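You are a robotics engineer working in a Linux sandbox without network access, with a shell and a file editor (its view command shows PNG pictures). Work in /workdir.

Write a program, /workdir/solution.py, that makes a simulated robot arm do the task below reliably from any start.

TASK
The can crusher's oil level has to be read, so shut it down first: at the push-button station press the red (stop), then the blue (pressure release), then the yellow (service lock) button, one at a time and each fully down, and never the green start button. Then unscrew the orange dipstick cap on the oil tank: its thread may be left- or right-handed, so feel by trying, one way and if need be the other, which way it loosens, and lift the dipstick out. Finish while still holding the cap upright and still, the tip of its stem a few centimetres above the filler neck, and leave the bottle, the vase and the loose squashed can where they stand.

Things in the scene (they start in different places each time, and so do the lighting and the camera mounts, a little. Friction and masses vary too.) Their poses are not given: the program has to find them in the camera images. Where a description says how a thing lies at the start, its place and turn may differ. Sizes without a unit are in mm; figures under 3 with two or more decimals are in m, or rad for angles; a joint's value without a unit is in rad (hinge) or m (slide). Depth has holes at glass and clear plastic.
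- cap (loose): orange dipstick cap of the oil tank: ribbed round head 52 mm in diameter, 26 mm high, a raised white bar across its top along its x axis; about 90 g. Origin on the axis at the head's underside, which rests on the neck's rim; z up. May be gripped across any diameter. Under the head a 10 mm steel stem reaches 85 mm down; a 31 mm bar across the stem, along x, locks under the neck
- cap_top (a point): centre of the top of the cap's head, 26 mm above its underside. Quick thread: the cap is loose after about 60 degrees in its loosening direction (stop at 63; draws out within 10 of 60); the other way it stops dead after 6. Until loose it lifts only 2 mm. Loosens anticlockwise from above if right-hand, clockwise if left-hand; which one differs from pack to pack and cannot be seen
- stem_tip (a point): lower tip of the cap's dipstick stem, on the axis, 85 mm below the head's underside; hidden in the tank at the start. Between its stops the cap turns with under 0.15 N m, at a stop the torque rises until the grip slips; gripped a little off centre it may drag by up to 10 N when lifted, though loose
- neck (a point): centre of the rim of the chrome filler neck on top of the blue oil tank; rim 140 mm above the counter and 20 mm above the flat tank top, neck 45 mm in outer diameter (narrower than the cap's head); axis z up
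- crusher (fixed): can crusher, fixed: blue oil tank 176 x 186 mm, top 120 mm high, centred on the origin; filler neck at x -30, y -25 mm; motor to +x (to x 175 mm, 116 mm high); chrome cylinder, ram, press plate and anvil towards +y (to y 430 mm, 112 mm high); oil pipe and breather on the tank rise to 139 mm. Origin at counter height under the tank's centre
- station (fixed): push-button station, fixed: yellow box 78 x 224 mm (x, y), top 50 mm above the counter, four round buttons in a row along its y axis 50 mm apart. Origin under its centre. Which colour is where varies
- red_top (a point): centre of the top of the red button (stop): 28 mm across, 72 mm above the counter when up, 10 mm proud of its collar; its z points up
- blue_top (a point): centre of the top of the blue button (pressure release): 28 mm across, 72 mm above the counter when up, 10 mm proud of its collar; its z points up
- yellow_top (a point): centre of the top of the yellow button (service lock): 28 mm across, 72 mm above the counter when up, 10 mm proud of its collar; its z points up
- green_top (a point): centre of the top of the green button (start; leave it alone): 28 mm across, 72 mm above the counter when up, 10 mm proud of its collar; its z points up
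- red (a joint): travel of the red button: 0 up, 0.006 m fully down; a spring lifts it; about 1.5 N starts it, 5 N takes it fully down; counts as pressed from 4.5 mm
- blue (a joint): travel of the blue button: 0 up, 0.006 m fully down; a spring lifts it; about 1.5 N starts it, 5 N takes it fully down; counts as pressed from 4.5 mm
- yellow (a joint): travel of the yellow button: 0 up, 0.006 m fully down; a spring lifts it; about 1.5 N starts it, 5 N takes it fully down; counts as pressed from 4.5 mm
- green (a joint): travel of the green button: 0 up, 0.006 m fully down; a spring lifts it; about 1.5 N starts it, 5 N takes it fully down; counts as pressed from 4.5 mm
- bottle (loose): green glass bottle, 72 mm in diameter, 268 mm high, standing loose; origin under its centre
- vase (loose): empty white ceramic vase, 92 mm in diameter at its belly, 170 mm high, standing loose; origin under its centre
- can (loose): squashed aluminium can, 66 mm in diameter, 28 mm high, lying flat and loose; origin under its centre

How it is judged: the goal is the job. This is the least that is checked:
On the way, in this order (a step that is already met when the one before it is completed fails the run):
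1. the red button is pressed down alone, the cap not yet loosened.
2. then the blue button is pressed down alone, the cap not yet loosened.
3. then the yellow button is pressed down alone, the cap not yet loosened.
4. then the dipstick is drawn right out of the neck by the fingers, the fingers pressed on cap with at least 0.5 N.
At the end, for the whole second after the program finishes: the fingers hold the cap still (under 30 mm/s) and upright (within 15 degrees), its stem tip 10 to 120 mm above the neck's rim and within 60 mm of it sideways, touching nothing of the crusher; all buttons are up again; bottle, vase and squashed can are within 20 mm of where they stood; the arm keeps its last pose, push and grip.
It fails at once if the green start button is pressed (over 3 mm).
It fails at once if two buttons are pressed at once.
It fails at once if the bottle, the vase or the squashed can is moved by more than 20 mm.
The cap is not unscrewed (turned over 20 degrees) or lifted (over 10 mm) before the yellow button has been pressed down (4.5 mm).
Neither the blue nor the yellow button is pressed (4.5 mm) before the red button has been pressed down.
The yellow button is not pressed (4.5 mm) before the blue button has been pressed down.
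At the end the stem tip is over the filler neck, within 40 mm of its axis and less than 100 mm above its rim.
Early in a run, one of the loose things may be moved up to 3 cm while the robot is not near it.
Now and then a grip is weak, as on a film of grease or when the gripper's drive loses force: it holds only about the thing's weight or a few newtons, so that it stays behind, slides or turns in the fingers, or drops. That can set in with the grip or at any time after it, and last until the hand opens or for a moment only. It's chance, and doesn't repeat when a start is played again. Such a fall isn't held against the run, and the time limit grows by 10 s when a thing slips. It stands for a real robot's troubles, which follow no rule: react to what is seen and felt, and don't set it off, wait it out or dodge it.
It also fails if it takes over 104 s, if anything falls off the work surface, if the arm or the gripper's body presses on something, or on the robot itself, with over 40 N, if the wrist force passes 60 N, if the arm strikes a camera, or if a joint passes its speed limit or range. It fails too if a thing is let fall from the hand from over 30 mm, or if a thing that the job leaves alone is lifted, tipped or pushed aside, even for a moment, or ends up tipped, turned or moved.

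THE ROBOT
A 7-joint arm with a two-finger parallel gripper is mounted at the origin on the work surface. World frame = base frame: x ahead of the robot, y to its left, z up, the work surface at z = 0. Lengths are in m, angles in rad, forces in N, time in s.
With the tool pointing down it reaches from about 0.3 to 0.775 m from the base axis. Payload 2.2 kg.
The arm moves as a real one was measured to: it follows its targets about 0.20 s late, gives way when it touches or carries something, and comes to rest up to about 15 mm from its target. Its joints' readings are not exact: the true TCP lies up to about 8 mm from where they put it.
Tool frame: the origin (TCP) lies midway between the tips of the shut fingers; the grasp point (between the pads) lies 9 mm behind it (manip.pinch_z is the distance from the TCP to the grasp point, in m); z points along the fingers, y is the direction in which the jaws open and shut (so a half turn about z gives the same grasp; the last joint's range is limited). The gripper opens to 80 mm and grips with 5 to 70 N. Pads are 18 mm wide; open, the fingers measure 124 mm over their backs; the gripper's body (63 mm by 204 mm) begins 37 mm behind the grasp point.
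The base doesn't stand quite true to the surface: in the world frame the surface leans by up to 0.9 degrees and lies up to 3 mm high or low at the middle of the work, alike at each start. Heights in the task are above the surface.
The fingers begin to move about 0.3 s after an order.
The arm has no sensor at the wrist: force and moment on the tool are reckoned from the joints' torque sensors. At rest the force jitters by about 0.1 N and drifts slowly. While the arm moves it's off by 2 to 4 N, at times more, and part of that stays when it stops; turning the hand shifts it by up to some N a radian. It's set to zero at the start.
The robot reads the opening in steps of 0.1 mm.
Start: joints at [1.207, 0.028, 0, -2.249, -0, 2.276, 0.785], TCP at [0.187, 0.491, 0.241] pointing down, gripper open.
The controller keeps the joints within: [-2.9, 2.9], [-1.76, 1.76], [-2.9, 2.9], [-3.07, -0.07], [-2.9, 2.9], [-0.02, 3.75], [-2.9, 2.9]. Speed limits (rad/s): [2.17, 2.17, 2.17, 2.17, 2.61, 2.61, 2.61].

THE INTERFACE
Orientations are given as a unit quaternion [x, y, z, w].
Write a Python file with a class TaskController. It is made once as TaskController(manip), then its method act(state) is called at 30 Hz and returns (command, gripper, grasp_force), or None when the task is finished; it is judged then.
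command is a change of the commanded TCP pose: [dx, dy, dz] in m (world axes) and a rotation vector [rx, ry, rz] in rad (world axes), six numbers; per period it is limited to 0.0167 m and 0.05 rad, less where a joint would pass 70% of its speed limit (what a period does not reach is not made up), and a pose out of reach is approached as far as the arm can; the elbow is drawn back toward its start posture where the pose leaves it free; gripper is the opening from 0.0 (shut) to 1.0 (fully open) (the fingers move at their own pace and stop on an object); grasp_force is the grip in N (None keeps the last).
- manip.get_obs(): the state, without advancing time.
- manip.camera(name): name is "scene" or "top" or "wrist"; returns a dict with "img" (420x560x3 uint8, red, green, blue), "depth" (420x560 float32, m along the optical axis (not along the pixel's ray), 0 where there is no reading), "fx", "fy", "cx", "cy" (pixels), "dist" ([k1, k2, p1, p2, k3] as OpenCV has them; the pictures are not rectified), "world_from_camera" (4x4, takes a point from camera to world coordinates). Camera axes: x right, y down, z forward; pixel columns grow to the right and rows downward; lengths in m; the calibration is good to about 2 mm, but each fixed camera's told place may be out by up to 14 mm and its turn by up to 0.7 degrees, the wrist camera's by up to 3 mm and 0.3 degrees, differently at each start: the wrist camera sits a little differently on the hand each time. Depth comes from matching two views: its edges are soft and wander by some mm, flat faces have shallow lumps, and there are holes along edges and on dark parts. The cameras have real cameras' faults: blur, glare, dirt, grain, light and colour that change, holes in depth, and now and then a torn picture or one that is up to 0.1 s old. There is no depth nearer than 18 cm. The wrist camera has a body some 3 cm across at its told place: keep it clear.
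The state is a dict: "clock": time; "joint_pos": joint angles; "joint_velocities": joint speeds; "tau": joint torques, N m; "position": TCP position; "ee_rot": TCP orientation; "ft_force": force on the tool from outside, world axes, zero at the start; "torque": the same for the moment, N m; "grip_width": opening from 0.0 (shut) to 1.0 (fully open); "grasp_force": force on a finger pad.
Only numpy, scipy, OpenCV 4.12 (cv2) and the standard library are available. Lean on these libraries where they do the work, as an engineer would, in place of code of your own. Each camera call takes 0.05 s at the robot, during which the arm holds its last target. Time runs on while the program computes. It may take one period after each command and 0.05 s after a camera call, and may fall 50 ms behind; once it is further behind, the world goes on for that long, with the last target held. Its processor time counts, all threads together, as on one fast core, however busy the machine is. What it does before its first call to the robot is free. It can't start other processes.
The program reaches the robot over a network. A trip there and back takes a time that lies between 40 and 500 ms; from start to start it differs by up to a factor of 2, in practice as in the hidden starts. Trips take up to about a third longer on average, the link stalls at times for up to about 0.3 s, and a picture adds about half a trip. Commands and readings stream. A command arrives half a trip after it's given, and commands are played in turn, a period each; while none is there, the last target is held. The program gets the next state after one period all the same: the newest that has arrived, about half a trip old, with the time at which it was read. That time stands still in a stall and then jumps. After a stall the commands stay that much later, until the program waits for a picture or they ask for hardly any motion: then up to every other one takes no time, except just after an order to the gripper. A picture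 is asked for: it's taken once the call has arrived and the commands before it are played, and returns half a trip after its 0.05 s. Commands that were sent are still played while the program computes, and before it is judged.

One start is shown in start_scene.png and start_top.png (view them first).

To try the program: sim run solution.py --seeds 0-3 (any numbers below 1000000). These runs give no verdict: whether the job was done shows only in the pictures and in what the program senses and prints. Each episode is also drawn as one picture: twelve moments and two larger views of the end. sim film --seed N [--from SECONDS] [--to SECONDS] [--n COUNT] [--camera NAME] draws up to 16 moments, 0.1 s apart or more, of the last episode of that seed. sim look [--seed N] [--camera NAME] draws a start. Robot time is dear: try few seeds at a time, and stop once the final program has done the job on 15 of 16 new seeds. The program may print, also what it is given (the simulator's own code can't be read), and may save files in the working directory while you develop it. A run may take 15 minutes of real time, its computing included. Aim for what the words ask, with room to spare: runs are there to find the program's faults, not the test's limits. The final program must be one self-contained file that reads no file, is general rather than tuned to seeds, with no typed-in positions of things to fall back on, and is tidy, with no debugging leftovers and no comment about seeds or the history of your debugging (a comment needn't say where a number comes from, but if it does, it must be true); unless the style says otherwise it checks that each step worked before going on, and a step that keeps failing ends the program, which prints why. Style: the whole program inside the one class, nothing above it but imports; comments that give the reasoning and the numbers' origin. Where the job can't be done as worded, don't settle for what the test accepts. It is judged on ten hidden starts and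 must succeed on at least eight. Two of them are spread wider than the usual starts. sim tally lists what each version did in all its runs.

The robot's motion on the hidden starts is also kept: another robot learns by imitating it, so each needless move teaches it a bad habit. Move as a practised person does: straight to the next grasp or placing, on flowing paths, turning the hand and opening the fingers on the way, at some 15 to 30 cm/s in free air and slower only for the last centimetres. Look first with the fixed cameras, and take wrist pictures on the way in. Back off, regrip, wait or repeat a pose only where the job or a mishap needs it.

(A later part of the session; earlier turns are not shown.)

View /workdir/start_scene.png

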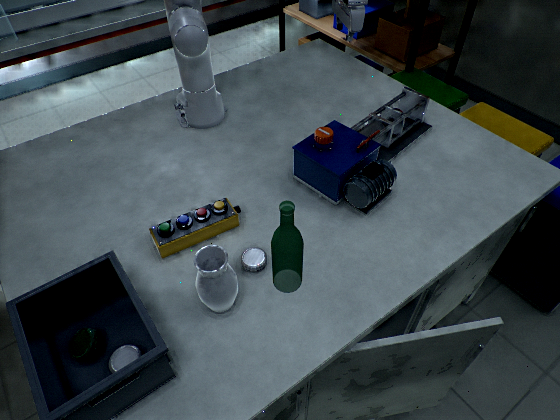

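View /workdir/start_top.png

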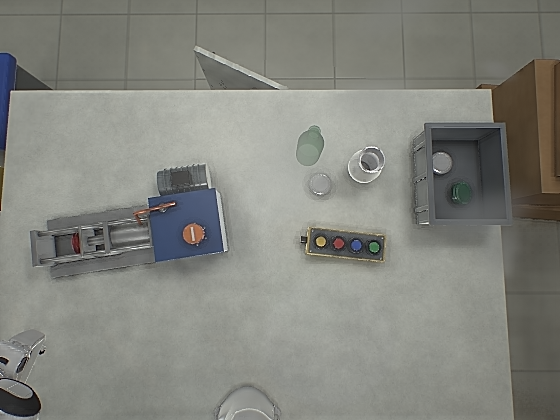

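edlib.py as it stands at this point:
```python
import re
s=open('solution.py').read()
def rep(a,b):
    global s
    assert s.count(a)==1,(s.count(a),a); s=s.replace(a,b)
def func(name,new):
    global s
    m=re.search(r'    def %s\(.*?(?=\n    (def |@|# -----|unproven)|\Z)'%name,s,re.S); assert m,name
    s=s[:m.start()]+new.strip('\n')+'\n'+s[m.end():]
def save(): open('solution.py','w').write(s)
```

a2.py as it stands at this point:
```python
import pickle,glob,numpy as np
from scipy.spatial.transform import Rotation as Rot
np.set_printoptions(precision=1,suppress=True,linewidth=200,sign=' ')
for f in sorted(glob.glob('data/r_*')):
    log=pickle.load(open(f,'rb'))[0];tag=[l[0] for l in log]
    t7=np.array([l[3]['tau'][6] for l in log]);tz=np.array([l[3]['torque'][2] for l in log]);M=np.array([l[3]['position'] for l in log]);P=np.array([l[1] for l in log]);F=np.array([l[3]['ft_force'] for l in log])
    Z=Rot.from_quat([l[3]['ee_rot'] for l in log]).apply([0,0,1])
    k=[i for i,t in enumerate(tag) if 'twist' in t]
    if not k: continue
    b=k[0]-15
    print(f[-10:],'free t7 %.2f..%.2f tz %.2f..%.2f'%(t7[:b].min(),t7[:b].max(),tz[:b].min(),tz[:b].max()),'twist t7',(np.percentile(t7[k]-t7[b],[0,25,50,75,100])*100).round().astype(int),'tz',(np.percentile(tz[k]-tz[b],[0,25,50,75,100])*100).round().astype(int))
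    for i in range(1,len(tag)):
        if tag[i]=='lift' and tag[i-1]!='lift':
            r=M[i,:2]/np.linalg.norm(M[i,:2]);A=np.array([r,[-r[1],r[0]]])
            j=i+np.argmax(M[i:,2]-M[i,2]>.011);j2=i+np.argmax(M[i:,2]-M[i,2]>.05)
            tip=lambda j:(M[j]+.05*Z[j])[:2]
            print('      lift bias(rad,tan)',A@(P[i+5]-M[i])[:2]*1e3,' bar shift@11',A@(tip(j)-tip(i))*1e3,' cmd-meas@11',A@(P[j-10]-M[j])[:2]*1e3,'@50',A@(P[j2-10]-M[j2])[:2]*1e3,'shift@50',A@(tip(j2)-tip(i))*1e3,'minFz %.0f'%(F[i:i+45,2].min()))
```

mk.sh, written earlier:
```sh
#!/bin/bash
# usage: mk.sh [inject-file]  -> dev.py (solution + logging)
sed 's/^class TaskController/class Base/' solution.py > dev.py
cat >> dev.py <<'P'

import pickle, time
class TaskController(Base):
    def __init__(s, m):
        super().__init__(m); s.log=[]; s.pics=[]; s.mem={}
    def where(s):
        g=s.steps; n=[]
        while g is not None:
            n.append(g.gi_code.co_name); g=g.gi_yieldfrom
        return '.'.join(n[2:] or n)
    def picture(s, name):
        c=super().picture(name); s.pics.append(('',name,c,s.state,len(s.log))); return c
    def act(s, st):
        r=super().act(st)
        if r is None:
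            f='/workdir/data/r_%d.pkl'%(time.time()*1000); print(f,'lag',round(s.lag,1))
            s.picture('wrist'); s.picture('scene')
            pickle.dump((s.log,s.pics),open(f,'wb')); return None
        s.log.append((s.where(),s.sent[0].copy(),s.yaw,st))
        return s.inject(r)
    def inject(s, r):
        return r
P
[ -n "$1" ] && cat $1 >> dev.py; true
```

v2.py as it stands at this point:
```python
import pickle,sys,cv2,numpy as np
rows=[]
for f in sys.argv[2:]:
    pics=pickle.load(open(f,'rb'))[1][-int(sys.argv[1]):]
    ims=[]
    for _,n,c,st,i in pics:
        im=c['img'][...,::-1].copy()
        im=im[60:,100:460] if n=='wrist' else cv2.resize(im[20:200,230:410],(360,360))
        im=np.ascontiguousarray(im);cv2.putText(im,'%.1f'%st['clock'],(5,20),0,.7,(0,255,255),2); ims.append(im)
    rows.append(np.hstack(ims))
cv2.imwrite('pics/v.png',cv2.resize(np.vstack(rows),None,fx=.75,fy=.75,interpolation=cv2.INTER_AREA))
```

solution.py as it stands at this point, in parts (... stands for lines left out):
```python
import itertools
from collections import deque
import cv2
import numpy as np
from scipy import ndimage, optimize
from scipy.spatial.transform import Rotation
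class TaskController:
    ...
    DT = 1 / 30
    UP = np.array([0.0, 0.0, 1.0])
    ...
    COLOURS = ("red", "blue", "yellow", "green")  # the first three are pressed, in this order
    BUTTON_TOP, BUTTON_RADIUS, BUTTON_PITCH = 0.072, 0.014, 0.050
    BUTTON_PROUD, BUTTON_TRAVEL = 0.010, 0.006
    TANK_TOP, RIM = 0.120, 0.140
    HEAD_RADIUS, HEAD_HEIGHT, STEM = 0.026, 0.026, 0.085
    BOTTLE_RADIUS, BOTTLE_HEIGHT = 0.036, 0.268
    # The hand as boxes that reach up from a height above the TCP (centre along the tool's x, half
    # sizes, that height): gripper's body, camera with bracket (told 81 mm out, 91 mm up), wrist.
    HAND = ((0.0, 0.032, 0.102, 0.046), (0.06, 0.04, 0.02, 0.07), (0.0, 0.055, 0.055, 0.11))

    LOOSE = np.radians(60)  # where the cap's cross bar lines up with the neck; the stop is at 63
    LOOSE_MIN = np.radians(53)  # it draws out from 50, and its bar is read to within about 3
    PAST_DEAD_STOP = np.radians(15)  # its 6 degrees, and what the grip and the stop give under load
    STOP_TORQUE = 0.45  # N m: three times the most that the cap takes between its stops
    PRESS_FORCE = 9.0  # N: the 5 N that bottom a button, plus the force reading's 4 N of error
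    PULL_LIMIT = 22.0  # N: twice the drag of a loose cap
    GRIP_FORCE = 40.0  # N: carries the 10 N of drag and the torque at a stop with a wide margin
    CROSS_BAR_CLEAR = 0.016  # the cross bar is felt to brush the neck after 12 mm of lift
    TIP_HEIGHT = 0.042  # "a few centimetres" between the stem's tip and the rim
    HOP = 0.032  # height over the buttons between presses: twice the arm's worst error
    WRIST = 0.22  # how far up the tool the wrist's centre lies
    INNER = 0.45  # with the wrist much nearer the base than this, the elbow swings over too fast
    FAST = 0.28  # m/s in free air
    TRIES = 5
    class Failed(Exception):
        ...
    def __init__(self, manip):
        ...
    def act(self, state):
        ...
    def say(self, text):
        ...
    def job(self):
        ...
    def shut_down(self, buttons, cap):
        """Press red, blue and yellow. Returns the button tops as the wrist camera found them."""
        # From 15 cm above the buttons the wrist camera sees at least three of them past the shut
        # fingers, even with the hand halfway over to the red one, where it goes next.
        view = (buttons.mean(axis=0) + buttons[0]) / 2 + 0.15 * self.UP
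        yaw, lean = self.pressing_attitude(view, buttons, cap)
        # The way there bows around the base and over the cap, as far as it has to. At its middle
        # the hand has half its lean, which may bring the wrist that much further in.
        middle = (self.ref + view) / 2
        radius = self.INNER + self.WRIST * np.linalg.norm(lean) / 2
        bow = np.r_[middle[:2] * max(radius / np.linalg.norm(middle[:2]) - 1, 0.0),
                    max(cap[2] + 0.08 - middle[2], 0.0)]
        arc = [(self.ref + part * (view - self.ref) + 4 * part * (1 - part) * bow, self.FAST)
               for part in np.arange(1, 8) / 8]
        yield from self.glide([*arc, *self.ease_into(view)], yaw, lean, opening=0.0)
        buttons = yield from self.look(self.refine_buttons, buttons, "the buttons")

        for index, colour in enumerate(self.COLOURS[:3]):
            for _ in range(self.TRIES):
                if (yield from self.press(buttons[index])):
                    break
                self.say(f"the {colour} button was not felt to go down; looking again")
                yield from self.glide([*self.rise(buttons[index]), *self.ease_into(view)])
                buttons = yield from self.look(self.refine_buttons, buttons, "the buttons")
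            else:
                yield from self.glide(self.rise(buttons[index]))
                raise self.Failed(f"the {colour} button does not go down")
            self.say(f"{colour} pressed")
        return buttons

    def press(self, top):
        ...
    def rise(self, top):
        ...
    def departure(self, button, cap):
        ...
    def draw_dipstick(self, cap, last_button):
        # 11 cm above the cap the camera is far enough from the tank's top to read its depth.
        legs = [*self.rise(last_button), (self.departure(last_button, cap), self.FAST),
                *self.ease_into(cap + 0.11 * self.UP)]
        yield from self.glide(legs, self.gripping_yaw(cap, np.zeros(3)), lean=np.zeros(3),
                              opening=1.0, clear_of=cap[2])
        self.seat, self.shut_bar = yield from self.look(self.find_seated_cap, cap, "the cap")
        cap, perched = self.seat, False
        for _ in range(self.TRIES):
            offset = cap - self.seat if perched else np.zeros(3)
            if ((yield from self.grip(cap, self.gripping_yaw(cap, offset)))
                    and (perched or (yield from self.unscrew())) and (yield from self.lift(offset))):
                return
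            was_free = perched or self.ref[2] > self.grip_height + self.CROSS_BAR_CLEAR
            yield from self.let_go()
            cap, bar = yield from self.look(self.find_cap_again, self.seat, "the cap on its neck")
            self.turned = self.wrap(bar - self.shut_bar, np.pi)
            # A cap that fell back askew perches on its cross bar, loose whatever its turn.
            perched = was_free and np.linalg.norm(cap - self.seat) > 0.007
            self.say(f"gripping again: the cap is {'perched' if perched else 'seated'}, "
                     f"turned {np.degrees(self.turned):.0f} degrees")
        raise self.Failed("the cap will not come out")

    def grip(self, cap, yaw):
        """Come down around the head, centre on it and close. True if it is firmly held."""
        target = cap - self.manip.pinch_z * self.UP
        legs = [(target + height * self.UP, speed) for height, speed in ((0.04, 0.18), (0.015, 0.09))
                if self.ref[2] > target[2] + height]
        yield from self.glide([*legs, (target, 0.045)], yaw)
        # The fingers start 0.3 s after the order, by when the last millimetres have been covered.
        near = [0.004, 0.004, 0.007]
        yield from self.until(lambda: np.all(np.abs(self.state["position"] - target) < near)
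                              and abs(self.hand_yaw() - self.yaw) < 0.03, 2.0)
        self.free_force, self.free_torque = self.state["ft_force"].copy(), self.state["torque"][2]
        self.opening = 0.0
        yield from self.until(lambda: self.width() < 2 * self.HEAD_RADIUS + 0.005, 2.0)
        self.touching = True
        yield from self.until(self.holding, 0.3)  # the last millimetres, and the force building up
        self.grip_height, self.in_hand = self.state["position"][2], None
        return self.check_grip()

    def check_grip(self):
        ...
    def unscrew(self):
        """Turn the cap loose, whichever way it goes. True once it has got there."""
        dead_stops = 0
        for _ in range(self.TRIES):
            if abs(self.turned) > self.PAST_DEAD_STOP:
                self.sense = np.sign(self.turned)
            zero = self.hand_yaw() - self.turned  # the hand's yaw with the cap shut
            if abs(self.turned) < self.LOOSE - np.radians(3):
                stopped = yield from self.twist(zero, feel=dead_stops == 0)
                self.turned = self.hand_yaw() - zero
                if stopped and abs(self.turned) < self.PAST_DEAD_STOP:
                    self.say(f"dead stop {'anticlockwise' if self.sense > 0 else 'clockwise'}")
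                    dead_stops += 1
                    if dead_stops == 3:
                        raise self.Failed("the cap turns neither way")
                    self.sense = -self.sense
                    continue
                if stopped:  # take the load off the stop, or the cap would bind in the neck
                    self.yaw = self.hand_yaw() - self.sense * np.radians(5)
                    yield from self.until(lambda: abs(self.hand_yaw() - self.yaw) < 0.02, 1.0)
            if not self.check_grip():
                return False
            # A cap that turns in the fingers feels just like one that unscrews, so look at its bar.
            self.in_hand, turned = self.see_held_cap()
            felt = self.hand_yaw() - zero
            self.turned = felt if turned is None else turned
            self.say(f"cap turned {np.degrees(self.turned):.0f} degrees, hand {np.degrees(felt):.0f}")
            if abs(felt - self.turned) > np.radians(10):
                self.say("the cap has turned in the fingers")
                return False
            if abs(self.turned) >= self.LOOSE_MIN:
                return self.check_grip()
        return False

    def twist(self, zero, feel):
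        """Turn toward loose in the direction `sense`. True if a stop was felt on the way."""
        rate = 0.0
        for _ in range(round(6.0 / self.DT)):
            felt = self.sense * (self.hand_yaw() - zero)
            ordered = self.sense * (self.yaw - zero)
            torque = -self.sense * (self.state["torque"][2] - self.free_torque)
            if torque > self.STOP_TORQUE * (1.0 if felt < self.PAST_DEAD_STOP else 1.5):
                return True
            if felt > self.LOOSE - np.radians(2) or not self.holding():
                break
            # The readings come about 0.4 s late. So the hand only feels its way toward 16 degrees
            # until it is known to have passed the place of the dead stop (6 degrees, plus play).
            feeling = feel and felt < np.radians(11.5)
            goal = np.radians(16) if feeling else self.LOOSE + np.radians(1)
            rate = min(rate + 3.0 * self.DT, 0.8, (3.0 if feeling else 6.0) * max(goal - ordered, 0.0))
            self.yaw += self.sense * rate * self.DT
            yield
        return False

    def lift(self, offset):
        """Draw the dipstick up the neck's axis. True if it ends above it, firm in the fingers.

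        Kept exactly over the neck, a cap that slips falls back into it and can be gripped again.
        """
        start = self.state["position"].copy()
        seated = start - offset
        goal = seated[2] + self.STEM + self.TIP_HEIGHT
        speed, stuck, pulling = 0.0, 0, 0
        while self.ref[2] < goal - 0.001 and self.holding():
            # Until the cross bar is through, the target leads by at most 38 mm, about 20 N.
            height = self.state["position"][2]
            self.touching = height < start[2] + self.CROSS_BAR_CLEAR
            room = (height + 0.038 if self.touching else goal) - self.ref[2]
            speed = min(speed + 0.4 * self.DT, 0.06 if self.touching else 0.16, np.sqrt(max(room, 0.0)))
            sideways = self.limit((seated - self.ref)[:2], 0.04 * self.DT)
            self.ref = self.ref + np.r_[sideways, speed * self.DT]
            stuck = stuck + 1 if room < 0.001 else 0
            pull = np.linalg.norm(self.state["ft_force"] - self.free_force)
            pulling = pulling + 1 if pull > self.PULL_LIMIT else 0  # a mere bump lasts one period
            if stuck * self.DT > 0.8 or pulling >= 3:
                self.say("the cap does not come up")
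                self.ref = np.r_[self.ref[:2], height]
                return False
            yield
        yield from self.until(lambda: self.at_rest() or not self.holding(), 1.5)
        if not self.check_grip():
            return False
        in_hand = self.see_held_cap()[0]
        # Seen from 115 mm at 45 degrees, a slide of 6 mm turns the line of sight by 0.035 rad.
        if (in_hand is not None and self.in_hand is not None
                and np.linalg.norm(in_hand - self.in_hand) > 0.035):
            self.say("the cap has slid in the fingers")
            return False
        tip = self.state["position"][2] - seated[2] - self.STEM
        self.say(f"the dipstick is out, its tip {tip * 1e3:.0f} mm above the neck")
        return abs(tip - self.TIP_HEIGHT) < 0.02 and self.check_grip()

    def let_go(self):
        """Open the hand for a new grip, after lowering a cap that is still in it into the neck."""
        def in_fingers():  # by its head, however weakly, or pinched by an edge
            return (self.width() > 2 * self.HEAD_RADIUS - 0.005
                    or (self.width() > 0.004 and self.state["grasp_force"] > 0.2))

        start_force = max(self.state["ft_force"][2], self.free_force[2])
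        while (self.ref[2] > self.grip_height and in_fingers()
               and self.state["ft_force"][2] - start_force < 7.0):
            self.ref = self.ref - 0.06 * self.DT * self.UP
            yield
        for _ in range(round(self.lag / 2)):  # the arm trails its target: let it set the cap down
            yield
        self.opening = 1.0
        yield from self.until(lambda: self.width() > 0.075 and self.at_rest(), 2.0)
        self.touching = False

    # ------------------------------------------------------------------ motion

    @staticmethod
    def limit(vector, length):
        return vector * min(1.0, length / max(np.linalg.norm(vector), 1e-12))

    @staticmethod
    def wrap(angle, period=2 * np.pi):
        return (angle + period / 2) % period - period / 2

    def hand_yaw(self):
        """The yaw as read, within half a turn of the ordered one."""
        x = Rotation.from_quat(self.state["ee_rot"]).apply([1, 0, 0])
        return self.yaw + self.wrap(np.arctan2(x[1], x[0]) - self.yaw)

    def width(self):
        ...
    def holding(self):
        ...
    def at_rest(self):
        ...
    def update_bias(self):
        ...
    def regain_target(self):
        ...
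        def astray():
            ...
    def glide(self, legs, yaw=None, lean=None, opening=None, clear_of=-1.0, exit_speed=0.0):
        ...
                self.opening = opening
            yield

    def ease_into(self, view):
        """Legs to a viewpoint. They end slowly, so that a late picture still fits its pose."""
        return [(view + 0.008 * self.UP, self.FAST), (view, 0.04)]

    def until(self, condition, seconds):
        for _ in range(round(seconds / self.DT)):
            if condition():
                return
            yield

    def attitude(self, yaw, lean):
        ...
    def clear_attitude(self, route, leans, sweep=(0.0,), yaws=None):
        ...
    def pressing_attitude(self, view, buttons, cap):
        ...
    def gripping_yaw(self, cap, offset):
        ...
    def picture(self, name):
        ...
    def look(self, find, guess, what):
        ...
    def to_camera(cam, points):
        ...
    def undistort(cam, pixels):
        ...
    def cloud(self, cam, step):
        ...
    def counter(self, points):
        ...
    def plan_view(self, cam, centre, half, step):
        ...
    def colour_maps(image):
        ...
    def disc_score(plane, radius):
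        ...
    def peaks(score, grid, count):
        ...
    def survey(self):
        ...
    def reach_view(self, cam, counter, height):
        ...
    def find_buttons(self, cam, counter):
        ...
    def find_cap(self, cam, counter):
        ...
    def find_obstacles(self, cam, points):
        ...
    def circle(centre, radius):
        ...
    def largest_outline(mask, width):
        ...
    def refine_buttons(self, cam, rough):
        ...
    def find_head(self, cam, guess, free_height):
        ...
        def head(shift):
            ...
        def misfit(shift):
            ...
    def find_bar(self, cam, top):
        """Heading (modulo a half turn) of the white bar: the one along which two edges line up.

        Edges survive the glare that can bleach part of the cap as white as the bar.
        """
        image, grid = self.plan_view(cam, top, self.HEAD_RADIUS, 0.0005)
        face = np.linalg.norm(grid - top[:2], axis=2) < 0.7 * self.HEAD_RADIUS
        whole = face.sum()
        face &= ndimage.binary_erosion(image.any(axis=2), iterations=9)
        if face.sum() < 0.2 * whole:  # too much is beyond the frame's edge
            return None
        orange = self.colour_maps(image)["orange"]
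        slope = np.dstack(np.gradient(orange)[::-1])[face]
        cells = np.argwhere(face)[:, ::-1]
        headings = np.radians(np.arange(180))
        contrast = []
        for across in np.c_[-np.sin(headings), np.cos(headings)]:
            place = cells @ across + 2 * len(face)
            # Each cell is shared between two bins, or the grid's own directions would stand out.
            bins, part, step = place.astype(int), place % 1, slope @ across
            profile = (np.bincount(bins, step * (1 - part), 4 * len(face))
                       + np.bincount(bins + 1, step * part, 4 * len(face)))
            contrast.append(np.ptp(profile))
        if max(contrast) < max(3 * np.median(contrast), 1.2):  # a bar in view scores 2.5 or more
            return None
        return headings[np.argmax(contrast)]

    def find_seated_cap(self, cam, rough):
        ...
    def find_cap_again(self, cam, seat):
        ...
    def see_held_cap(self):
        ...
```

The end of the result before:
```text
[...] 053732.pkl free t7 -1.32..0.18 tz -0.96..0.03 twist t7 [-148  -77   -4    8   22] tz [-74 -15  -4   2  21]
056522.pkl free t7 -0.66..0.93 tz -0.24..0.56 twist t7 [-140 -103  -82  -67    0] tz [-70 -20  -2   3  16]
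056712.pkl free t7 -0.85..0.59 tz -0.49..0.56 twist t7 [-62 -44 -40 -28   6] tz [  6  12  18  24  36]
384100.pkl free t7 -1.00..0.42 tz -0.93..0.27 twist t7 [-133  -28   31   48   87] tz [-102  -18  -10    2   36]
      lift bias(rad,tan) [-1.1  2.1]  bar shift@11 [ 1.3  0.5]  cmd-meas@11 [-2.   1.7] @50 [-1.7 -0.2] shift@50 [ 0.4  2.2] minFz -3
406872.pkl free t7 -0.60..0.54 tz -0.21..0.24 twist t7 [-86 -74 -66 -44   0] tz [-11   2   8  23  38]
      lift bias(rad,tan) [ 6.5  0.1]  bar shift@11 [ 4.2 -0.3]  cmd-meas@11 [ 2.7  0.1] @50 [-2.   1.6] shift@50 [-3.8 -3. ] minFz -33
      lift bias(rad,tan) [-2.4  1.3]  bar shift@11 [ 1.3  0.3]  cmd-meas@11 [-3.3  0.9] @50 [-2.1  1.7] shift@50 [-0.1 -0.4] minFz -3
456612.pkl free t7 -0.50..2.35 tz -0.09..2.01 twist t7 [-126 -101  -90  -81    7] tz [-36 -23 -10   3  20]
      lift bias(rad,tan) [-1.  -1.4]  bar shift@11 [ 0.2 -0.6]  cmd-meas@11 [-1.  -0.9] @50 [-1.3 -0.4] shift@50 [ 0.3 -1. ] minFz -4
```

```bash
cd /workdir; cat > ed12.py <<'E'
from edlib import *
import edlib
rep('''    STOP_TORQUE = 0.45  # N m: three times the most that the cap takes between its stops
''','')
func('twist','''
    def twist(self, zero, feel):
        """Turn toward loose in the direction `sense`. True if a stop was met on the way.

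        The readings come about 0.4 s late. So with `feel` the hand first eases to 16 degrees only.
        A free cap lets it follow to within a degree; the dead stop holds it short of 13, at about
        1 N m. The free cap takes under 0.15 N m, but the reading was seen to wander by 0.5 in slow
        turning and 0.7 in fast: only a torque above that counts, and else the angle decides.
        """
        rate, began = 0.0, self.state["clock"]
        for _ in range(round(5.0 / self.DT)):
            felt = self.sense * (self.hand_yaw() - zero)
            torque = -self.sense * (self.state["torque"][2] - self.free_torque)
            feel = feel and felt < np.radians(13)
            if felt > self.LOOSE - np.radians(2) or not self.holding():
                break
            overdue = self.state["clock"] - began > 1.5 + self.lag * self.DT
            if torque > 1.1 or (feel and (torque > 0.75 or overdue)):
                return True
            goal, gain = (np.radians(16), 4.0) if feel else (self.LOOSE + np.radians(1), 6.0)
            to_go = max(goal - self.sense * (self.yaw - zero), 0.0)
            rate = min(rate + 3.0 * self.DT, 0.8, gain * to_go)
            self.yaw += self.sense * rate * self.DT
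            yield
        return False
''')
rep('''                    if dead_stops == 3:
                        raise self.Failed("the cap turns neither way")
                    self.sense = -self.sense
''','''                    self.sense = -self.sense
                    if dead_stops == 3:
                        return False
''')
rep('''            if abs(felt - self.turned) > np.radians(10):''','''            if abs(felt - self.turned) > np.radians(15):''')
rep('''                return self.check_grip()
        return False
''','''                if abs(self.turned) > self.LOOSE + np.radians(3):  # resting on the far stop
                    self.yaw -= self.turned - np.sign(self.turned) * self.LOOSE
                return self.check_grip()
        return False
''')
rep('''        for _ in range(self.TRIES):
            offset''','''        for _ in range(2 * self.TRIES):  # weak grips come by chance, and a new one costs only seconds
            offset''')
S=edlib.s;a=S.index('    def lift(');b=S.index('        yield from self.until(lambda: self.at_rest() or')
edlib.s=S[:a]+'''    def pull(self, seated):
        """Rise along the axis through `seated` until the stem is out. False if held back."""
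        goal = seated[2] + self.STEM + self.TIP_HEIGHT
        speed, stuck, pulling = 0.0, 0, 0
        while self.ref[2] < goal - 0.001 and self.holding():
            # Until the cross bar is through, the target leads by at most 38 mm, about 20 N.
            height = self.state["position"][2]
            self.touching = height < self.grip_height + self.CROSS_BAR_CLEAR
            room = (height + 0.038 if self.touching else goal) - self.ref[2]
            speed = min(speed + 0.4 * self.DT, 0.06 if self.touching else 0.16, np.sqrt(max(room, 0.0)))
            sideways = self.limit((seated - self.ref)[:2], 0.04 * self.DT)
            self.ref = self.ref + np.r_[sideways, speed * self.DT]
            stuck = stuck + 1 if room < 0.001 else 0
            force = np.linalg.norm(self.state["ft_force"] - self.free_force)
            pulling = pulling + 1 if force > self.PULL_LIMIT else 0  # a mere bump lasts one period
            if stuck * self.DT > 0.8 or pulling >= 3:
                self.ref = np.r_[self.ref[:2], height]
                return False
            yield
        return True

    def lift(self, offset):
        """Draw the dipstick up the neck's axis. True if it ends above it, firm in the fingers.

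        Kept exactly over the neck, a cap that slips falls back into it and can be gripped again.
        """
        seated = self.state["position"] - offset
        # The cross bar catches under the neck if it strays by about 3 mm. The friction that the bias
        # made up for on the way down (up to 7 mm) now reverses: rising, the hand was measured to
        # run 2 mm outward of its target.
        outward = seated[:2] / np.linalg.norm(seated[:2])
        self.bias[:2] -= self.limit(self.bias[:2], 0.007) + 0.002 * outward
        catches = 0
        while not (yield from self.pull(seated)):
            catches += 1
            if catches == 3 or self.ref[2] < self.grip_height + 0.006:  # a locked cap lifts 2 mm
                self.say("the cap does not come up")
                return False
            self.say("the cross bar has caught; easing off to centre it")
            self.bias[:2] += 1.5 * (seated - self.state["position"])[:2]  # overdone, against friction
            yield from self.wait(self.lag)
'''+S[b:]
rep('''        for _ in range(round(self.lag / 2)):  # the arm trails its target: let it set the cap down
            yield
''','''        yield from self.wait(self.lag / 2)  # the arm trails its target: let it set the cap down
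''')
rep('''    def until(self''','''    @staticmethod
    def wait(periods):
        yield from range(round(periods))

    def until(self''')
save()
E
python3 ed12.py
python3 - <<'E'
import pickle,numpy as np,glob,re
src=open('solution.py').read().replace("        if max(contrast) < max","        print('   ',round(max(contrast),2),round(max(contrast)/np.median(contrast),1),end='')\n        if max(contrast) < max")
g={};exec(src,g);s=g['TaskController'](None)
for _,n,cam,st,i in pickle.load(open('data/r_1799227456612.pkl','rb'))[1][3:-1]:
    print(st['clock'],s.find_head(cam,st['position']+[0,0,.009],True))
E
./mk.sh; sim run dev.py --seeds 104-107 | grep -v " pressed\|drawn"; python3 a2.py | tail -12
```

```text
    2.5 2.418.7167 None
    2.86 3.019.575 (array([0.46296659, 0.04042252, 0.14991301]), np.float64(3.01941960595019))
    7.27 8.923.7 (array([0.46148493, 0.04175249, 0.15086888]), np.float64(0.8901179185171081))
    7.34 9.426.0833 (array([0.46152249, 0.04139105, 0.27086008]), np.float64(0.9075712110370514))
    7.27 9.626.3667 (array([0.46141102, 0.04134366, 0.27070597]), np.float64(0.9075712110370514))
seed 104: ran (22.57 s, 0.23 s of it while the program computed)
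  peaks (forces smoothed over 0.04 s; joint_speed as a share of its limit): {'wrist_N': 19.26, 'joint_speed': 0.3}
  printed:
     18.7 s  cap turned 58 degrees, hand 59
     20.8 s  the dipstick is out, its tip 36 mm above the neck
    /workdir/data/r_1799227611579.pkl lag 10.7
seed 105: stopped at 17.24 s: the program stopped with an error, or used up its computing time (17.24 s, 0.17 s of it while the program computed)
  peaks (forces smoothed over 0.04 s; joint_speed as a share of its limit): {'wrist_N': 17.07, 'joint_speed': 0.23}
  printed:
    Traceback (most recent call last):
      File "/workdir/dev.py", line 853, in act
        s.log.append((s.where(),s.sent[0].copy(),s.yaw,st))
                      ~~~~~~~^^
      File "/workdir/dev.py", line 843, in where
        n.append(g.gi_code.co_name); g=g.gi_yieldfrom
                 ^^^^^^^^^
    AttributeError: 'range_iterator' object has no attribute 'gi_code'
     17.1 s  weak grip: 19 N at 51 mm
seed 106: stopped at 16.32 s: the program stopped with an error, or used up its computing time (16.32 s, 0.18 s of it while the program computed)
  peaks (forces smoothed over 0.04 s; joint_speed as a share of its limit): {'wrist_N': 18.54, 'joint_speed': 0.28}
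  printed:
    Traceback (most recent call last):
      File "/workdir/dev.py", line 853, in act
        s.log.append((s.where(),s.sent[0].copy(),s.yaw,st))
                      ~~~~~~~^^
      File "/workdir/dev.py", line 843, in where
        n.append(g.gi_code.co_name); g=g.gi_yieldfrom
                 ^^^^^^^^^
    AttributeError: 'range_iterator' object has no attribute 'gi_code'
     16.3 s  weak grip: 9 N at 51 mm
seed 107: ran (24.7 s, 0.23 s of it while the program computed)
  peaks (forces smoothed over 0.04 s; joint_speed as a share of its limit): {'wrist_N': 17.24, 'joint_speed': 0.38}
  printed:
     20.5 s  cap turned 58 degrees, hand 60
     22.8 s  the dipstick is out, its tip 36 mm above the neck
    /workdir/data/r_1799227614210.pkl lag 12.6
4 run
053732.pkl free t7 -1.32..0.18 tz -0.96..0.03 twist t7 [-148  -77   -4    8   22] tz [-74 -15  -4   2  21]
056522.pkl free t7 -0.66..0.93 tz -0.24..0.56 twist t7 [-140 -103  -82  -67    0] tz [-70 -20  -2   3  16]
056712.pkl free t7 -0.85..0.59 tz -0.49..0.56 twist t7 [-62 -44 -40 -28   6] tz [  6  12  18  24  36]
384100.pkl free t7 -1.00..0.42 tz -0.93..0.27 twist t7 [-133  -28   31   48   87] tz [-102  -18  -10    2   36]
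      lift bias(rad,tan) [-1.1  2.1]  bar shift@11 [ 1.3  0.5]  cmd-meas@11 [-2.   1.7] @50 [-1.7 -0.2] shift@50 [ 0.4  2.2] minFz -3
406872.pkl free t7 -0.60..0.54 tz -0.21..0.24 twist t7 [-86 -74 -66 -44   0] tz [-11   2   8  23  38]
      lift bias(rad,tan) [ 6.5  0.1]  bar shift@11 [ 4.2 -0.3]  cmd-meas@11 [ 2.7  0.1] @50 [-2.   1.6] shift@50 [-3.8 -3. ] minFz -33
      lift bias(rad,tan) [-2.4  1.3]  bar shift@11 [ 1.3  0.3]  cmd-meas@11 [-3.3  0.9] @50 [-2.1  1.7] shift@50 [-0.1 -0.4] minFz -3
456612.pkl free t7 -0.50..2.35 tz -0.09..2.01 twist t7 [-126 -101  -90  -81    7] tz [-36 -23 -10   3  20]
      lift bias(rad,tan) [-1.  -1.4]  bar shift@11 [ 0.2 -0.6]  cmd-meas@11 [-1.  -0.9] @50 [-1.3 -0.4] shift@50 [ 0.3 -1. ] minFz -4
611579.pkl free t7 -0.59..0.53 tz -0.22..0.24 twist t7 [-98 -78 -73 -64  -5] tz [-13  -4   1   5  29]
614210.pkl free t7 -0.47..2.16 tz -0.03..2.13 twist t7 [-163 -135 -120 -107    4] tz [-77 -54 -40 -24   8]
```

```bash
cd /workdir; cat > ed13.py <<'E'
from edlib import *
rep('        yield from range(round(periods))\n','        for _ in range(round(periods)):\n            yield\n')
rep('''        if max(contrast) < max(3 * np.median(contrast), 1.2):  # a bar in view scores 2.5 or more
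''','''        # Even behind a smear on the lens the bar scores about 2.5, over twice the typical heading.
        if max(contrast) < max(2 * np.median(contrast), 1.2):
''')
rep('0.7 in fast: only a torque above that counts','0.8 in fast: only a torque well above that counts')
save()
E
python3 ed13.py; sim run solution.py --seeds 200-207 | grep -v "drawn"
```

```text
seed 200: ran (21.88 s, 0.33 s of it while the program computed)
  peaks (forces smoothed over 0.04 s; joint_speed as a share of its limit): {'wrist_N': 19.57, 'joint_speed': 0.29}
  printed:
      6.1 s  red pressed
      8.2 s  blue pressed
     10.7 s  yellow pressed
     18.5 s  cap turned 59 degrees, hand 59
     20.5 s  the dipstick is out, its tip 36 mm above the neck
seed 201: ran (24.56 s, 0.38 s of it while the program computed)
  peaks (forces smoothed over 0.04 s; joint_speed as a share of its limit): {'wrist_N': 25.15, 'joint_speed': 0.3}
  printed:
      6.7 s  red pressed
      9.2 s  blue pressed
     12.1 s  yellow pressed
     20.9 s  cap turned 60 degrees, hand 60
     23.2 s  the dipstick is out, its tip 36 mm above the neck
seed 202: ran (26.12 s, 0.3 s of it while the program computed)
  peaks (forces smoothed over 0.04 s; joint_speed as a share of its limit): {'wrist_N': 19.82, 'joint_speed': 0.32}
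  printed:
      6.5 s  red pressed
      8.7 s  blue pressed
     11.7 s  yellow pressed
     19.7 s  cap turned 57 degrees, hand 60
     19.7 s  weak grip: 11 N at 51 mm
     20.9 s  gripping again: the cap is seated, turned 60 degrees
     22.2 s  cap turned 60 degrees, hand 60
     24.8 s  the dipstick is out, its tip 35 mm above the neck
seed 203: ran (22.99 s, 0.33 s of it while the program computed)
  peaks (forces smoothed over 0.04 s; joint_speed as a share of its limit): {'wrist_N': 21.93, 'joint_speed': 0.3}
  printed:
      6.3 s  red pressed
      8.3 s  blue pressed
     11.1 s  yellow pressed
     19.4 s  cap turned 58 degrees, hand 60
     21.6 s  the dipstick is out, its tip 37 mm above the neck
seed 204: ran (22.1 s, 0.24 s of it while the program computed)
  peaks (forces smoothed over 0.04 s; joint_speed as a share of its limit): {'wrist_N': 17.71, 'joint_speed': 0.31}
  printed:
      6.6 s  red pressed
      8.8 s  blue pressed
     11.1 s  yellow pressed
     18.6 s  cap turned 58 degrees, hand 59
     20.7 s  the dipstick is out, its tip 36 mm above the neck
seed 205: ran (21.5 s, 0.37 s of it while the program computed)
  peaks (forces smoothed over 0.04 s; joint_speed as a share of its limit): {'wrist_N': 16.58, 'joint_speed': 0.29}
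  printed:
      6.5 s  red pressed
      8.7 s  blue pressed
     10.8 s  yellow pressed
     18.1 s  cap turned 57 degrees, hand 59
     20.2 s  the dipstick is out, its tip 36 mm above the neck
seed 206: ran (21.69 s, 0.38 s of it while the program computed)
  peaks (forces smoothed over 0.04 s; joint_speed as a share of its limit): {'wrist_N': 19.9, 'joint_speed': 0.3}
  printed:
      6.1 s  red pressed
      8.1 s  blue pressed
     10.3 s  yellow pressed
     15.8 s  dead stop anticlockwise
     18.2 s  cap turned -61 degrees, hand -59
     20.3 s  the dipstick is out, its tip 36 mm above the neck
seed 207: ran (26.47 s, 0.3 s of it while the program computed)
  peaks (forces smoothed over 0.04 s; joint_speed as a share of its limit): {'wrist_N': 16.81, 'joint_speed': 0.52}
  printed:
      6.7 s  red pressed
      9.1 s  blue pressed
     11.6 s  yellow pressed
     16.8 s  weak grip: 17 N at 51 mm
     18.6 s  gripping again: the cap is seated, turned 8 degrees
     20.4 s  dead stop anticlockwise
     22.9 s  cap turned -60 degrees, hand -60
     25.1 s  the dipstick is out, its tip 37 mm above the neck
8 run
```

```bash
cd /workdir; sim run solution.py --seeds 208-215 | grep -v "drawn"; sim tally | tail -8; ls pics | grep -E "film_.*_2[01][0-9]"; python3 - <<'E'
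import cv2,glob,numpy as np
R=[]
for s in range(200,216):
    im=cv2.imread(glob.glob(f'pics/film_*_{s}.png')[0])
    a=im[0:225,0:300];b=im[450:675,900:1200];c=cv2.resize(im[675:,:600],(300,225),interpolation=cv2.INTER_AREA)
    r=np.hstack([a,b,c]).copy();cv2.putText(r,str(s),(240,215),0,.7,(0,255,255),2);R.append(r)
cv2.imwrite('pics/v.png',np.vstack([np.hstack(R[i:i+2]) for i in range(0,16,2)]))
E
```

View /workdir/pics/v.png

```text
seed 208: ran (23.65 s, 0.39 s of it while the program computed)
  peaks (forces smoothed over 0.04 s; joint_speed as a share of its limit): {'wrist_N': 21.61, 'joint_speed': 0.31}
  printed:
      6.4 s  red pressed
      9.4 s  blue pressed
     11.8 s  yellow pressed
     17.7 s  dead stop anticlockwise
     20.1 s  cap turned -62 degrees, hand -59
     22.3 s  the dipstick is out, its tip 36 mm above the neck
seed 209: ran (22.73 s, 0.19 s of it while the program computed)
  peaks (forces smoothed over 0.04 s; joint_speed as a share of its limit): {'wrist_N': 19.46, 'joint_speed': 0.39}
  printed:
      6.4 s  red pressed
      8.7 s  blue pressed
     11.7 s  yellow pressed
     19.3 s  cap turned 57 degrees, hand 59
     21.4 s  the dipstick is out, its tip 36 mm above the neck
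seed 210: ran (22.38 s, 0.35 s of it while the program computed)
  peaks (forces smoothed over 0.04 s; joint_speed as a share of its limit): {'wrist_N': 17.04, 'joint_speed': 0.44}
  printed:
      6.5 s  red pressed
      8.9 s  blue pressed
     11.4 s  yellow pressed
     18.9 s  cap turned 59 degrees, hand 59
     21.0 s  the dipstick is out, its tip 36 mm above the neck
seed 211: ran (23.17 s, 0.39 s of it while the program computed)
  peaks (forces smoothed over 0.04 s; joint_speed as a share of its limit): {'wrist_N': 20.47, 'joint_speed': 0.47}
  printed:
      6.7 s  red pressed
      9.4 s  blue pressed
     12.4 s  yellow pressed
     19.6 s  cap turned 57 degrees, hand 59
     21.8 s  cannot make out the cap in the fingers
     21.8 s  the dipstick is out, its tip 36 mm above the neck
seed 212: ran (24.1 s, 0.31 s of it while the program computed)
  peaks (forces smoothed over 0.04 s; joint_speed as a share of its limit): {'wrist_N': 18.4, 'joint_speed': 0.52}
  printed:
      6.6 s  red pressed
      9.5 s  blue pressed
     12.0 s  yellow pressed
     17.9 s  dead stop anticlockwise
     20.5 s  cap turned -59 degrees, hand -60
     22.7 s  the dipstick is out, its tip 35 mm above the neck
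seed 213: ran (22.91 s, 0.38 s of it while the program computed)
  peaks (forces smoothed over 0.04 s; joint_speed as a share of its limit): {'wrist_N': 18.26, 'joint_speed': 0.51}
  printed:
      6.1 s  red pressed
      8.5 s  blue pressed
     10.9 s  yellow pressed
     19.3 s  cap turned 59 degrees, hand 60
     21.5 s  the dipstick is out, its tip 35 mm above the neck
seed 214: ran (26.8 s, 0.33 s of it while the program computed)
  peaks (forces smoothed over 0.04 s; joint_speed as a share of its limit): {'wrist_N': 21.05, 'joint_speed': 0.32}
  printed:
      7.0 s  red pressed
      9.5 s  blue pressed
     12.1 s  yellow pressed
     17.9 s  dead stop anticlockwise
     18.2 s  weak grip: 17 N at 51 mm
     19.4 s  gripping again: the cap is seated, turned 2 degrees
     23.3 s  cap turned -59 degrees, hand -60
     25.4 s  the dipstick is out, its tip 36 mm above the neck
seed 215: ran (22.43 s, 0.29 s of it while the program computed)
  peaks (forces smoothed over 0.04 s; joint_speed as a share of its limit): {'wrist_N': 17.6, 'joint_speed': 0.3}
  printed:
      6.5 s  red pressed
      8.9 s  blue pressed
     11.3 s  yellow pressed
     18.9 s  cap turned 58 degrees, hand 59
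     21.1 s  the dipstick is out, its tip 36 mm above the neck
8 run
version 8, dev.py: 2 runs, on seeds 11-12; peak wrist force 17 N, highest fall 58 mm, largest shift of a thing to be left alone 0 mm
version 9, dev.py: 1 runs, on seeds 13; peak wrist force 15 N, highest fall 0 mm, largest shift of a thing to be left alone 0 mm
version 10, dev.py: 2 runs, on seeds 14-15; peak wrist force 20 N, highest fall 19 mm, largest shift of a thing to be left alone 0 mm
version 11, dev.py: 3 runs, on seeds 16-18; peak wrist force 21 N, highest fall 76 mm, largest shift of a thing to be left alone 0 mm
version 12, solution.py: 8 runs, on seeds 100-107; peak wrist force 24 N, highest fall 0 mm, largest shift of a thing to be left alone 0 mm
version 13, dev.py: 3 runs, on seeds 104-105,107; peak wrist force 21 N, highest fall 0 mm, largest shift of a thing to be left alone 0 mm
version 14, dev.py: 4 runs, on seeds 104-107; peak wrist force 19 N, highest fall 0 mm, largest shift of a thing to be left alone 0 mm
version 15, solution.py as it stands: 16 runs, on seeds 200-215; peak wrist force 25 N, highest fall 0 mm, largest shift of a thing to be left alone 0 mm
film_52_200.png
film_52_201.png
film_52_202.png
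film_52_203.png
film_52_204.png
film_52_205.png
film_52_206.png
film_52_207.png
film_60_208.png
film_60_209.png
film_60_210.png
film_60_211.png
film_60_212.png
film_60_213.png
film_60_214.png
film_60_215.png
```

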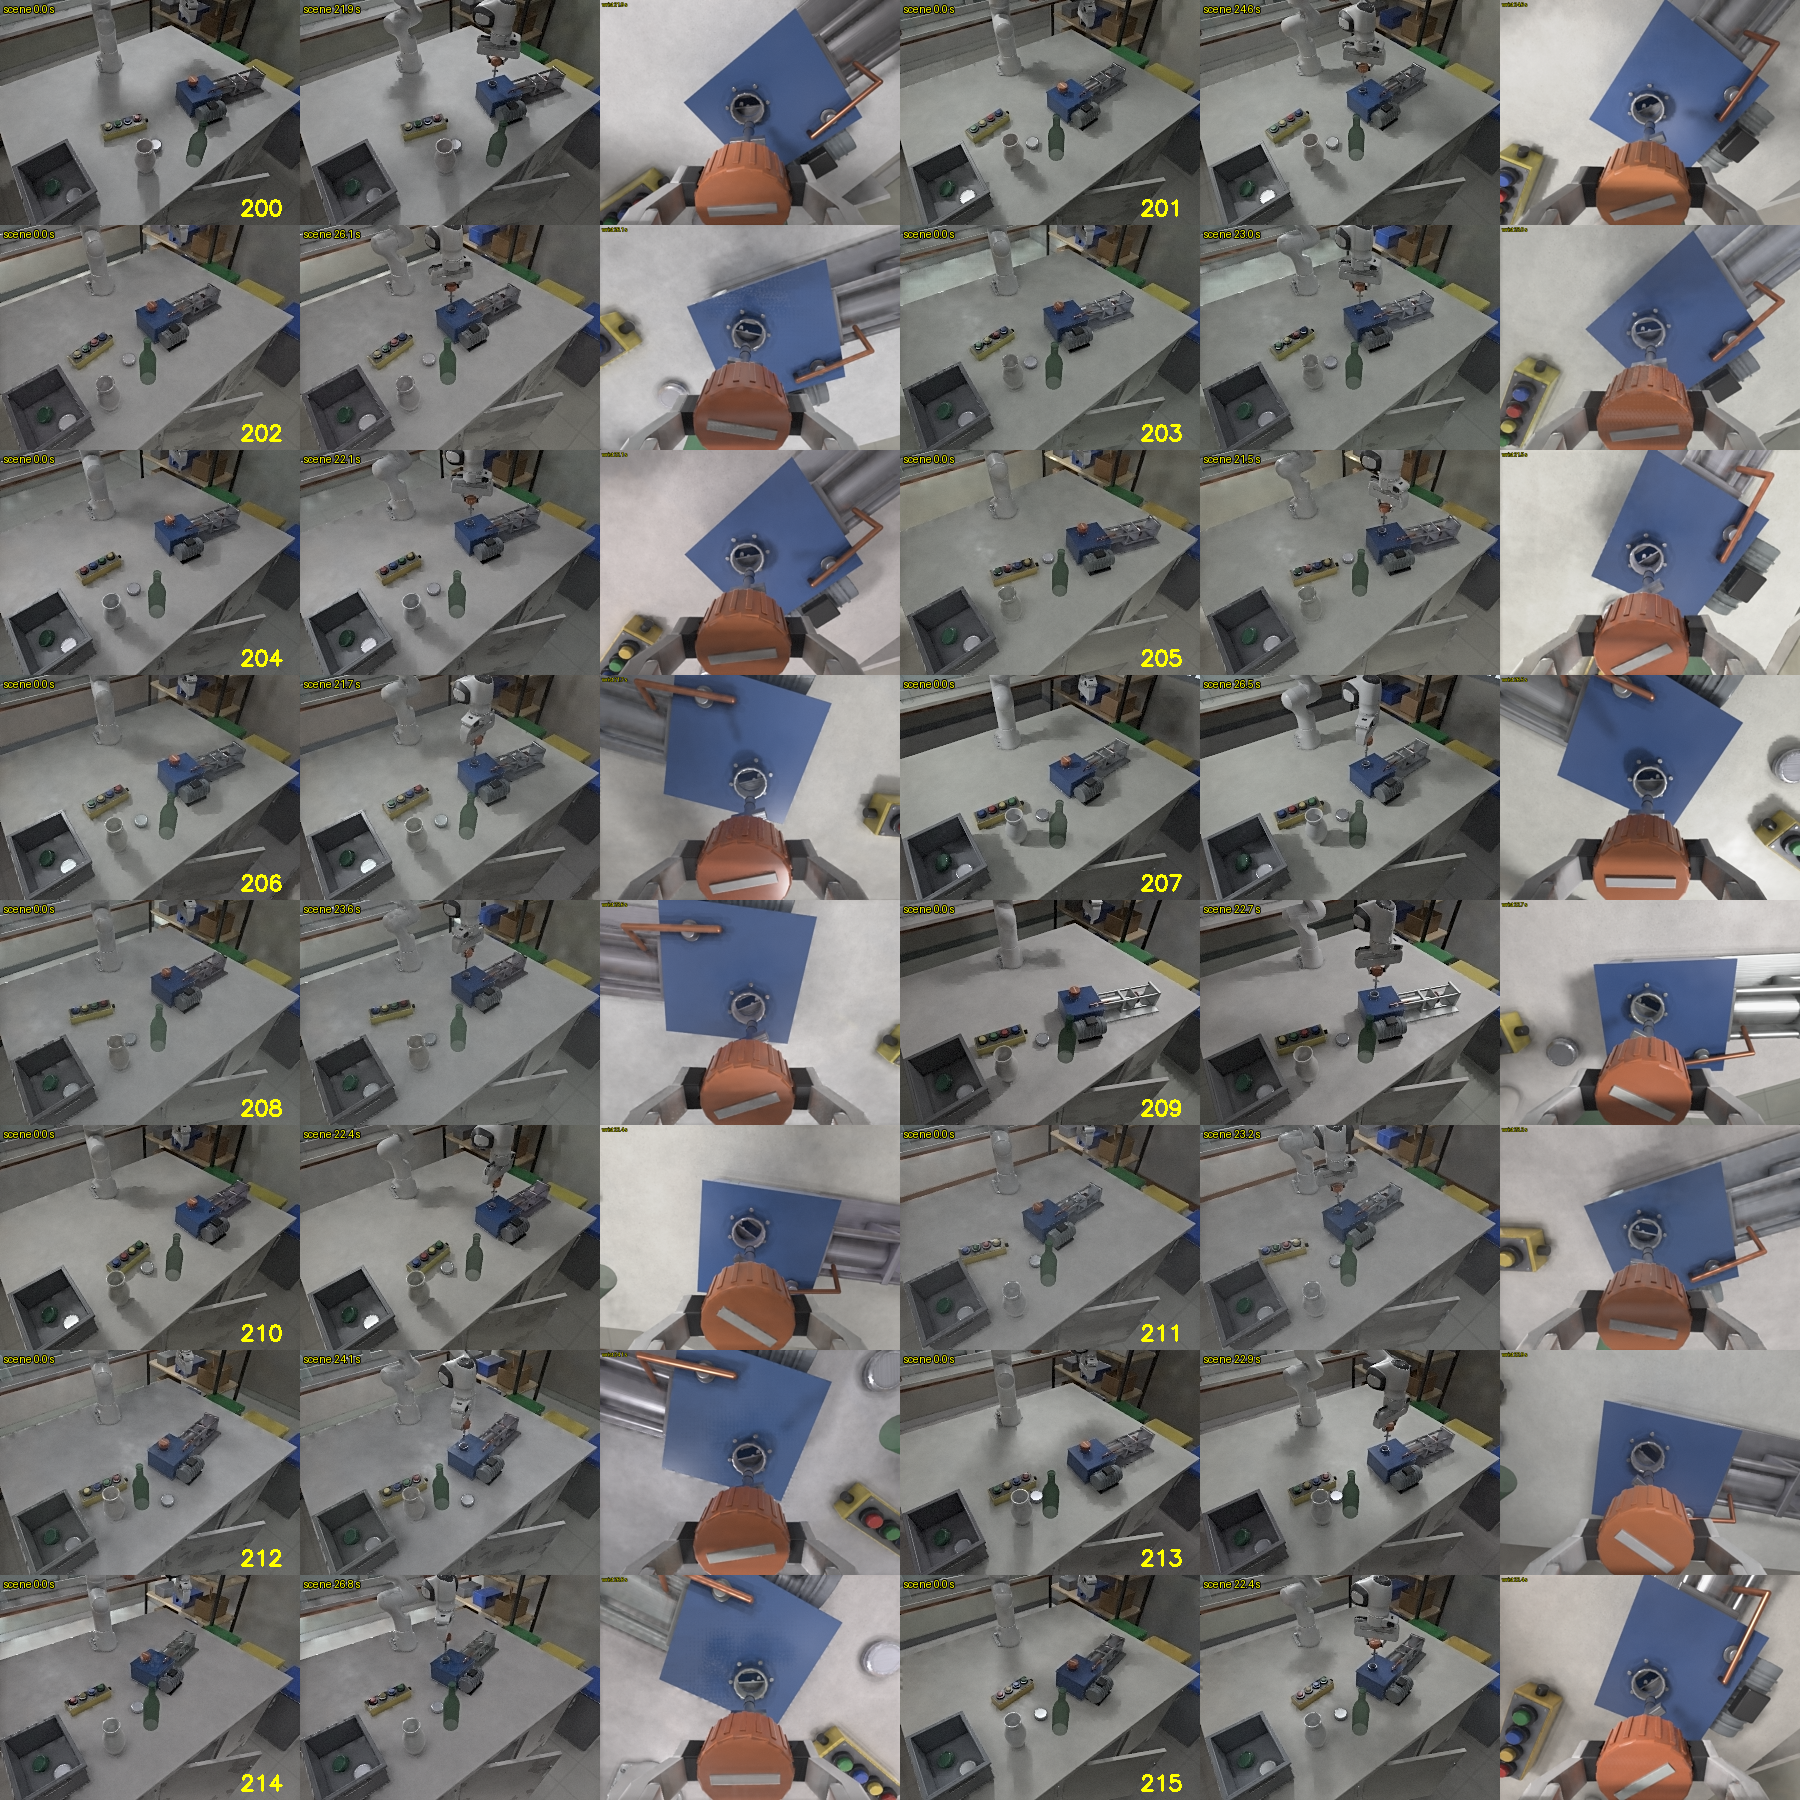

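```bash
cd /workdir; grep -nE "seed|open\(|pickle|todo|debug|misfit =|barinfo|print" solution.py; sed -n 1,78p solution.py; wc -l solution.py; mkdir -p dev; mv ed*.py i[A-D].py inj_*.py ik*.py a[12].py t[123].py v2.py view.py p1.py mont.py grab.* ex.py dev.py mk.sh o*.txt data dev/; ls; sim tally | cut -c1-170 | head -8;  sim tally | tail -1
```

```text
98:        print(f"{self.state['clock']:5.1f} s  {text}")
import itertools
from collections import deque

import cv2
import numpy as np
from scipy import ndimage, optimize
from scipy.spatial.transform import Rotation


class TaskController:
    """Shuts the can crusher down (red, blue, yellow) and draws its dipstick.

    The job is one generator, `job`, which yields once per control period. It moves a reference
    pose (`ref`, `yaw`, `lean`) that `act` turns into commands.

    The fixed cameras and the joint readings are each out by a centimetre or so, so they only say
    where to look. What is touched is located with the wrist camera, whose pose comes from the same
    joint readings as the TCP's: their error then drops out.
    """

    DT = 1 / 30
    UP = np.array([0.0, 0.0, 1.0])

    # Sizes from the task description, in m; heights are above the counter.
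    COLOURS = ("red", "blue", "yellow", "green")  # the first three are pressed, in this order
    BUTTON_TOP, BUTTON_RADIUS, BUTTON_PITCH = 0.072, 0.014, 0.050
    BUTTON_PROUD, BUTTON_TRAVEL = 0.010, 0.006
    TANK_TOP, RIM = 0.120, 0.140
    HEAD_RADIUS, HEAD_HEIGHT, STEM = 0.026, 0.026, 0.085
    BOTTLE_RADIUS, BOTTLE_HEIGHT = 0.036, 0.268
    # The hand as boxes that reach up from a height above the TCP (centre along the tool's x, half
    # sizes, that height): gripper's body, camera with bracket (told 81 mm out, 91 mm up), wrist.
    HAND = ((0.0, 0.032, 0.102, 0.046), (0.06, 0.04, 0.02, 0.07), (0.0, 0.055, 0.055, 0.11))

    LOOSE = np.radians(60)  # where the cap's cross bar lines up with the neck; the stop is at 63
    LOOSE_MIN = np.radians(53)  # it draws out from 50, and its bar is read to within about 3
    PAST_DEAD_STOP = np.radians(15)  # its 6 degrees, and what the grip and the stop give under load
    PRESS_FORCE = 9.0  # N: the 5 N that bottom a button, plus the force reading's 4 N of error
    PULL_LIMIT = 22.0  # N: twice the drag of a loose cap
    GRIP_FORCE = 40.0  # N: carries the 10 N of drag and the torque at a stop with a wide margin
    CROSS_BAR_CLEAR = 0.016  # the cross bar is felt to brush the neck after 12 mm of lift
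    TIP_HEIGHT = 0.042  # "a few centimetres" between the stem's tip and the rim
    HOP = 0.032  # height over the buttons between presses: twice the arm's worst error
    WRIST = 0.22  # how far up the tool the wrist's centre lies
    INNER = 0.45  # with the wrist much nearer the base than this, the elbow swings over too fast
    FAST = 0.28  # m/s in free air
    TRIES = 5

    class Failed(Exception):
        """A step has kept failing; the message says why."""

    def __init__(self, manip):
        self.manip = manip
        self.state = self.steps = None
        self.ref = None  # where the TCP should be
        self.yaw = 0.0  # heading of the tool's x axis, which is the wrist camera's side
        self.lean = np.zeros(3)  # rotation vector that tips the hand out of the vertical
        self.opening = 1.0
        self.sent = None  # (position, rotation): the robot's target, the sum of all commands
        self.bias = np.zeros(3)  # added to `ref` to cancel the arm's friction
        self.touching = False
        self.history = deque(maxlen=45)  # (reference, command) of the last 1.5 s, newest first
        self.lag = 12.0  # periods from a command to its reading; measured anew on the move
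        self.obstacles = None
        self.seat = None  # centre of the cap's head while it rests on the neck
        self.shut_bar = None  # heading of the cap's white bar before it was turned
        self.turned = 0.0  # the cap's turn from shut, anticlockwise from above
        self.sense = 1.0  # right-hand threads are the commoner, so anticlockwise is tried first
        # Noted at each grip: the readings in free air, the TCP's height, the head as the wrist sees it.
        self.free_force = self.free_torque = self.grip_height = self.in_hand = None
        cv2.setNumThreads(1)  # all threads' time counts, so more of them only add overhead

    def act(self, state):
        self.state = state
        if self.steps is None:
            self.ref = np.array(state["position"], float)
            self.yaw = self.hand_yaw()
            self.sent = self.ref.copy(), Rotation.from_quat(state["ee_rot"])
836 solution.py
dev
pics
solution.py
start_scene.png
start_top.png
versions 1-3: 14 runs
version 4, dev.py: 4 runs, on seeds 6-9; peak wrist force 60 N, highest fall 90 mm, largest shift of a thing to be left alone 0 mm
version 5, dev.py: 1 runs, on seeds 6; peak wrist force 32 N, highest fall 0 mm, largest shift of a thing to be left alone 0 mm
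version 6, dev.py: 1 runs, on seeds 6; peak wrist force 17 N, highest fall 0 mm, largest shift of a thing to be left alone 0 mm
version 7, dev.py: 1 runs, on seeds 10; peak wrist force 17 N, highest fall 16 mm, largest shift of a thing to be left alone 0 mm
version 8, dev.py: 2 runs, on seeds 11-12; peak wrist force 17 N, highest fall 58 mm, largest shift of a thing to be left alone 0 mm
version 9, dev.py: 1 runs, on seeds 13; peak wrist force 15 N, highest fall 0 mm, largest shift of a thing to be left alone 0 mm
version 10, dev.py: 2 runs, on seeds 14-15; peak wrist force 20 N, highest fall 19 mm, largest shift of a thing to be left alone 0 mm
version 15, solution.py as it stands: 16 runs, on seeds 200-215; peak wrist force 25 N, highest fall 0 mm, largest shift of a thing to be left alone 0 mm
```

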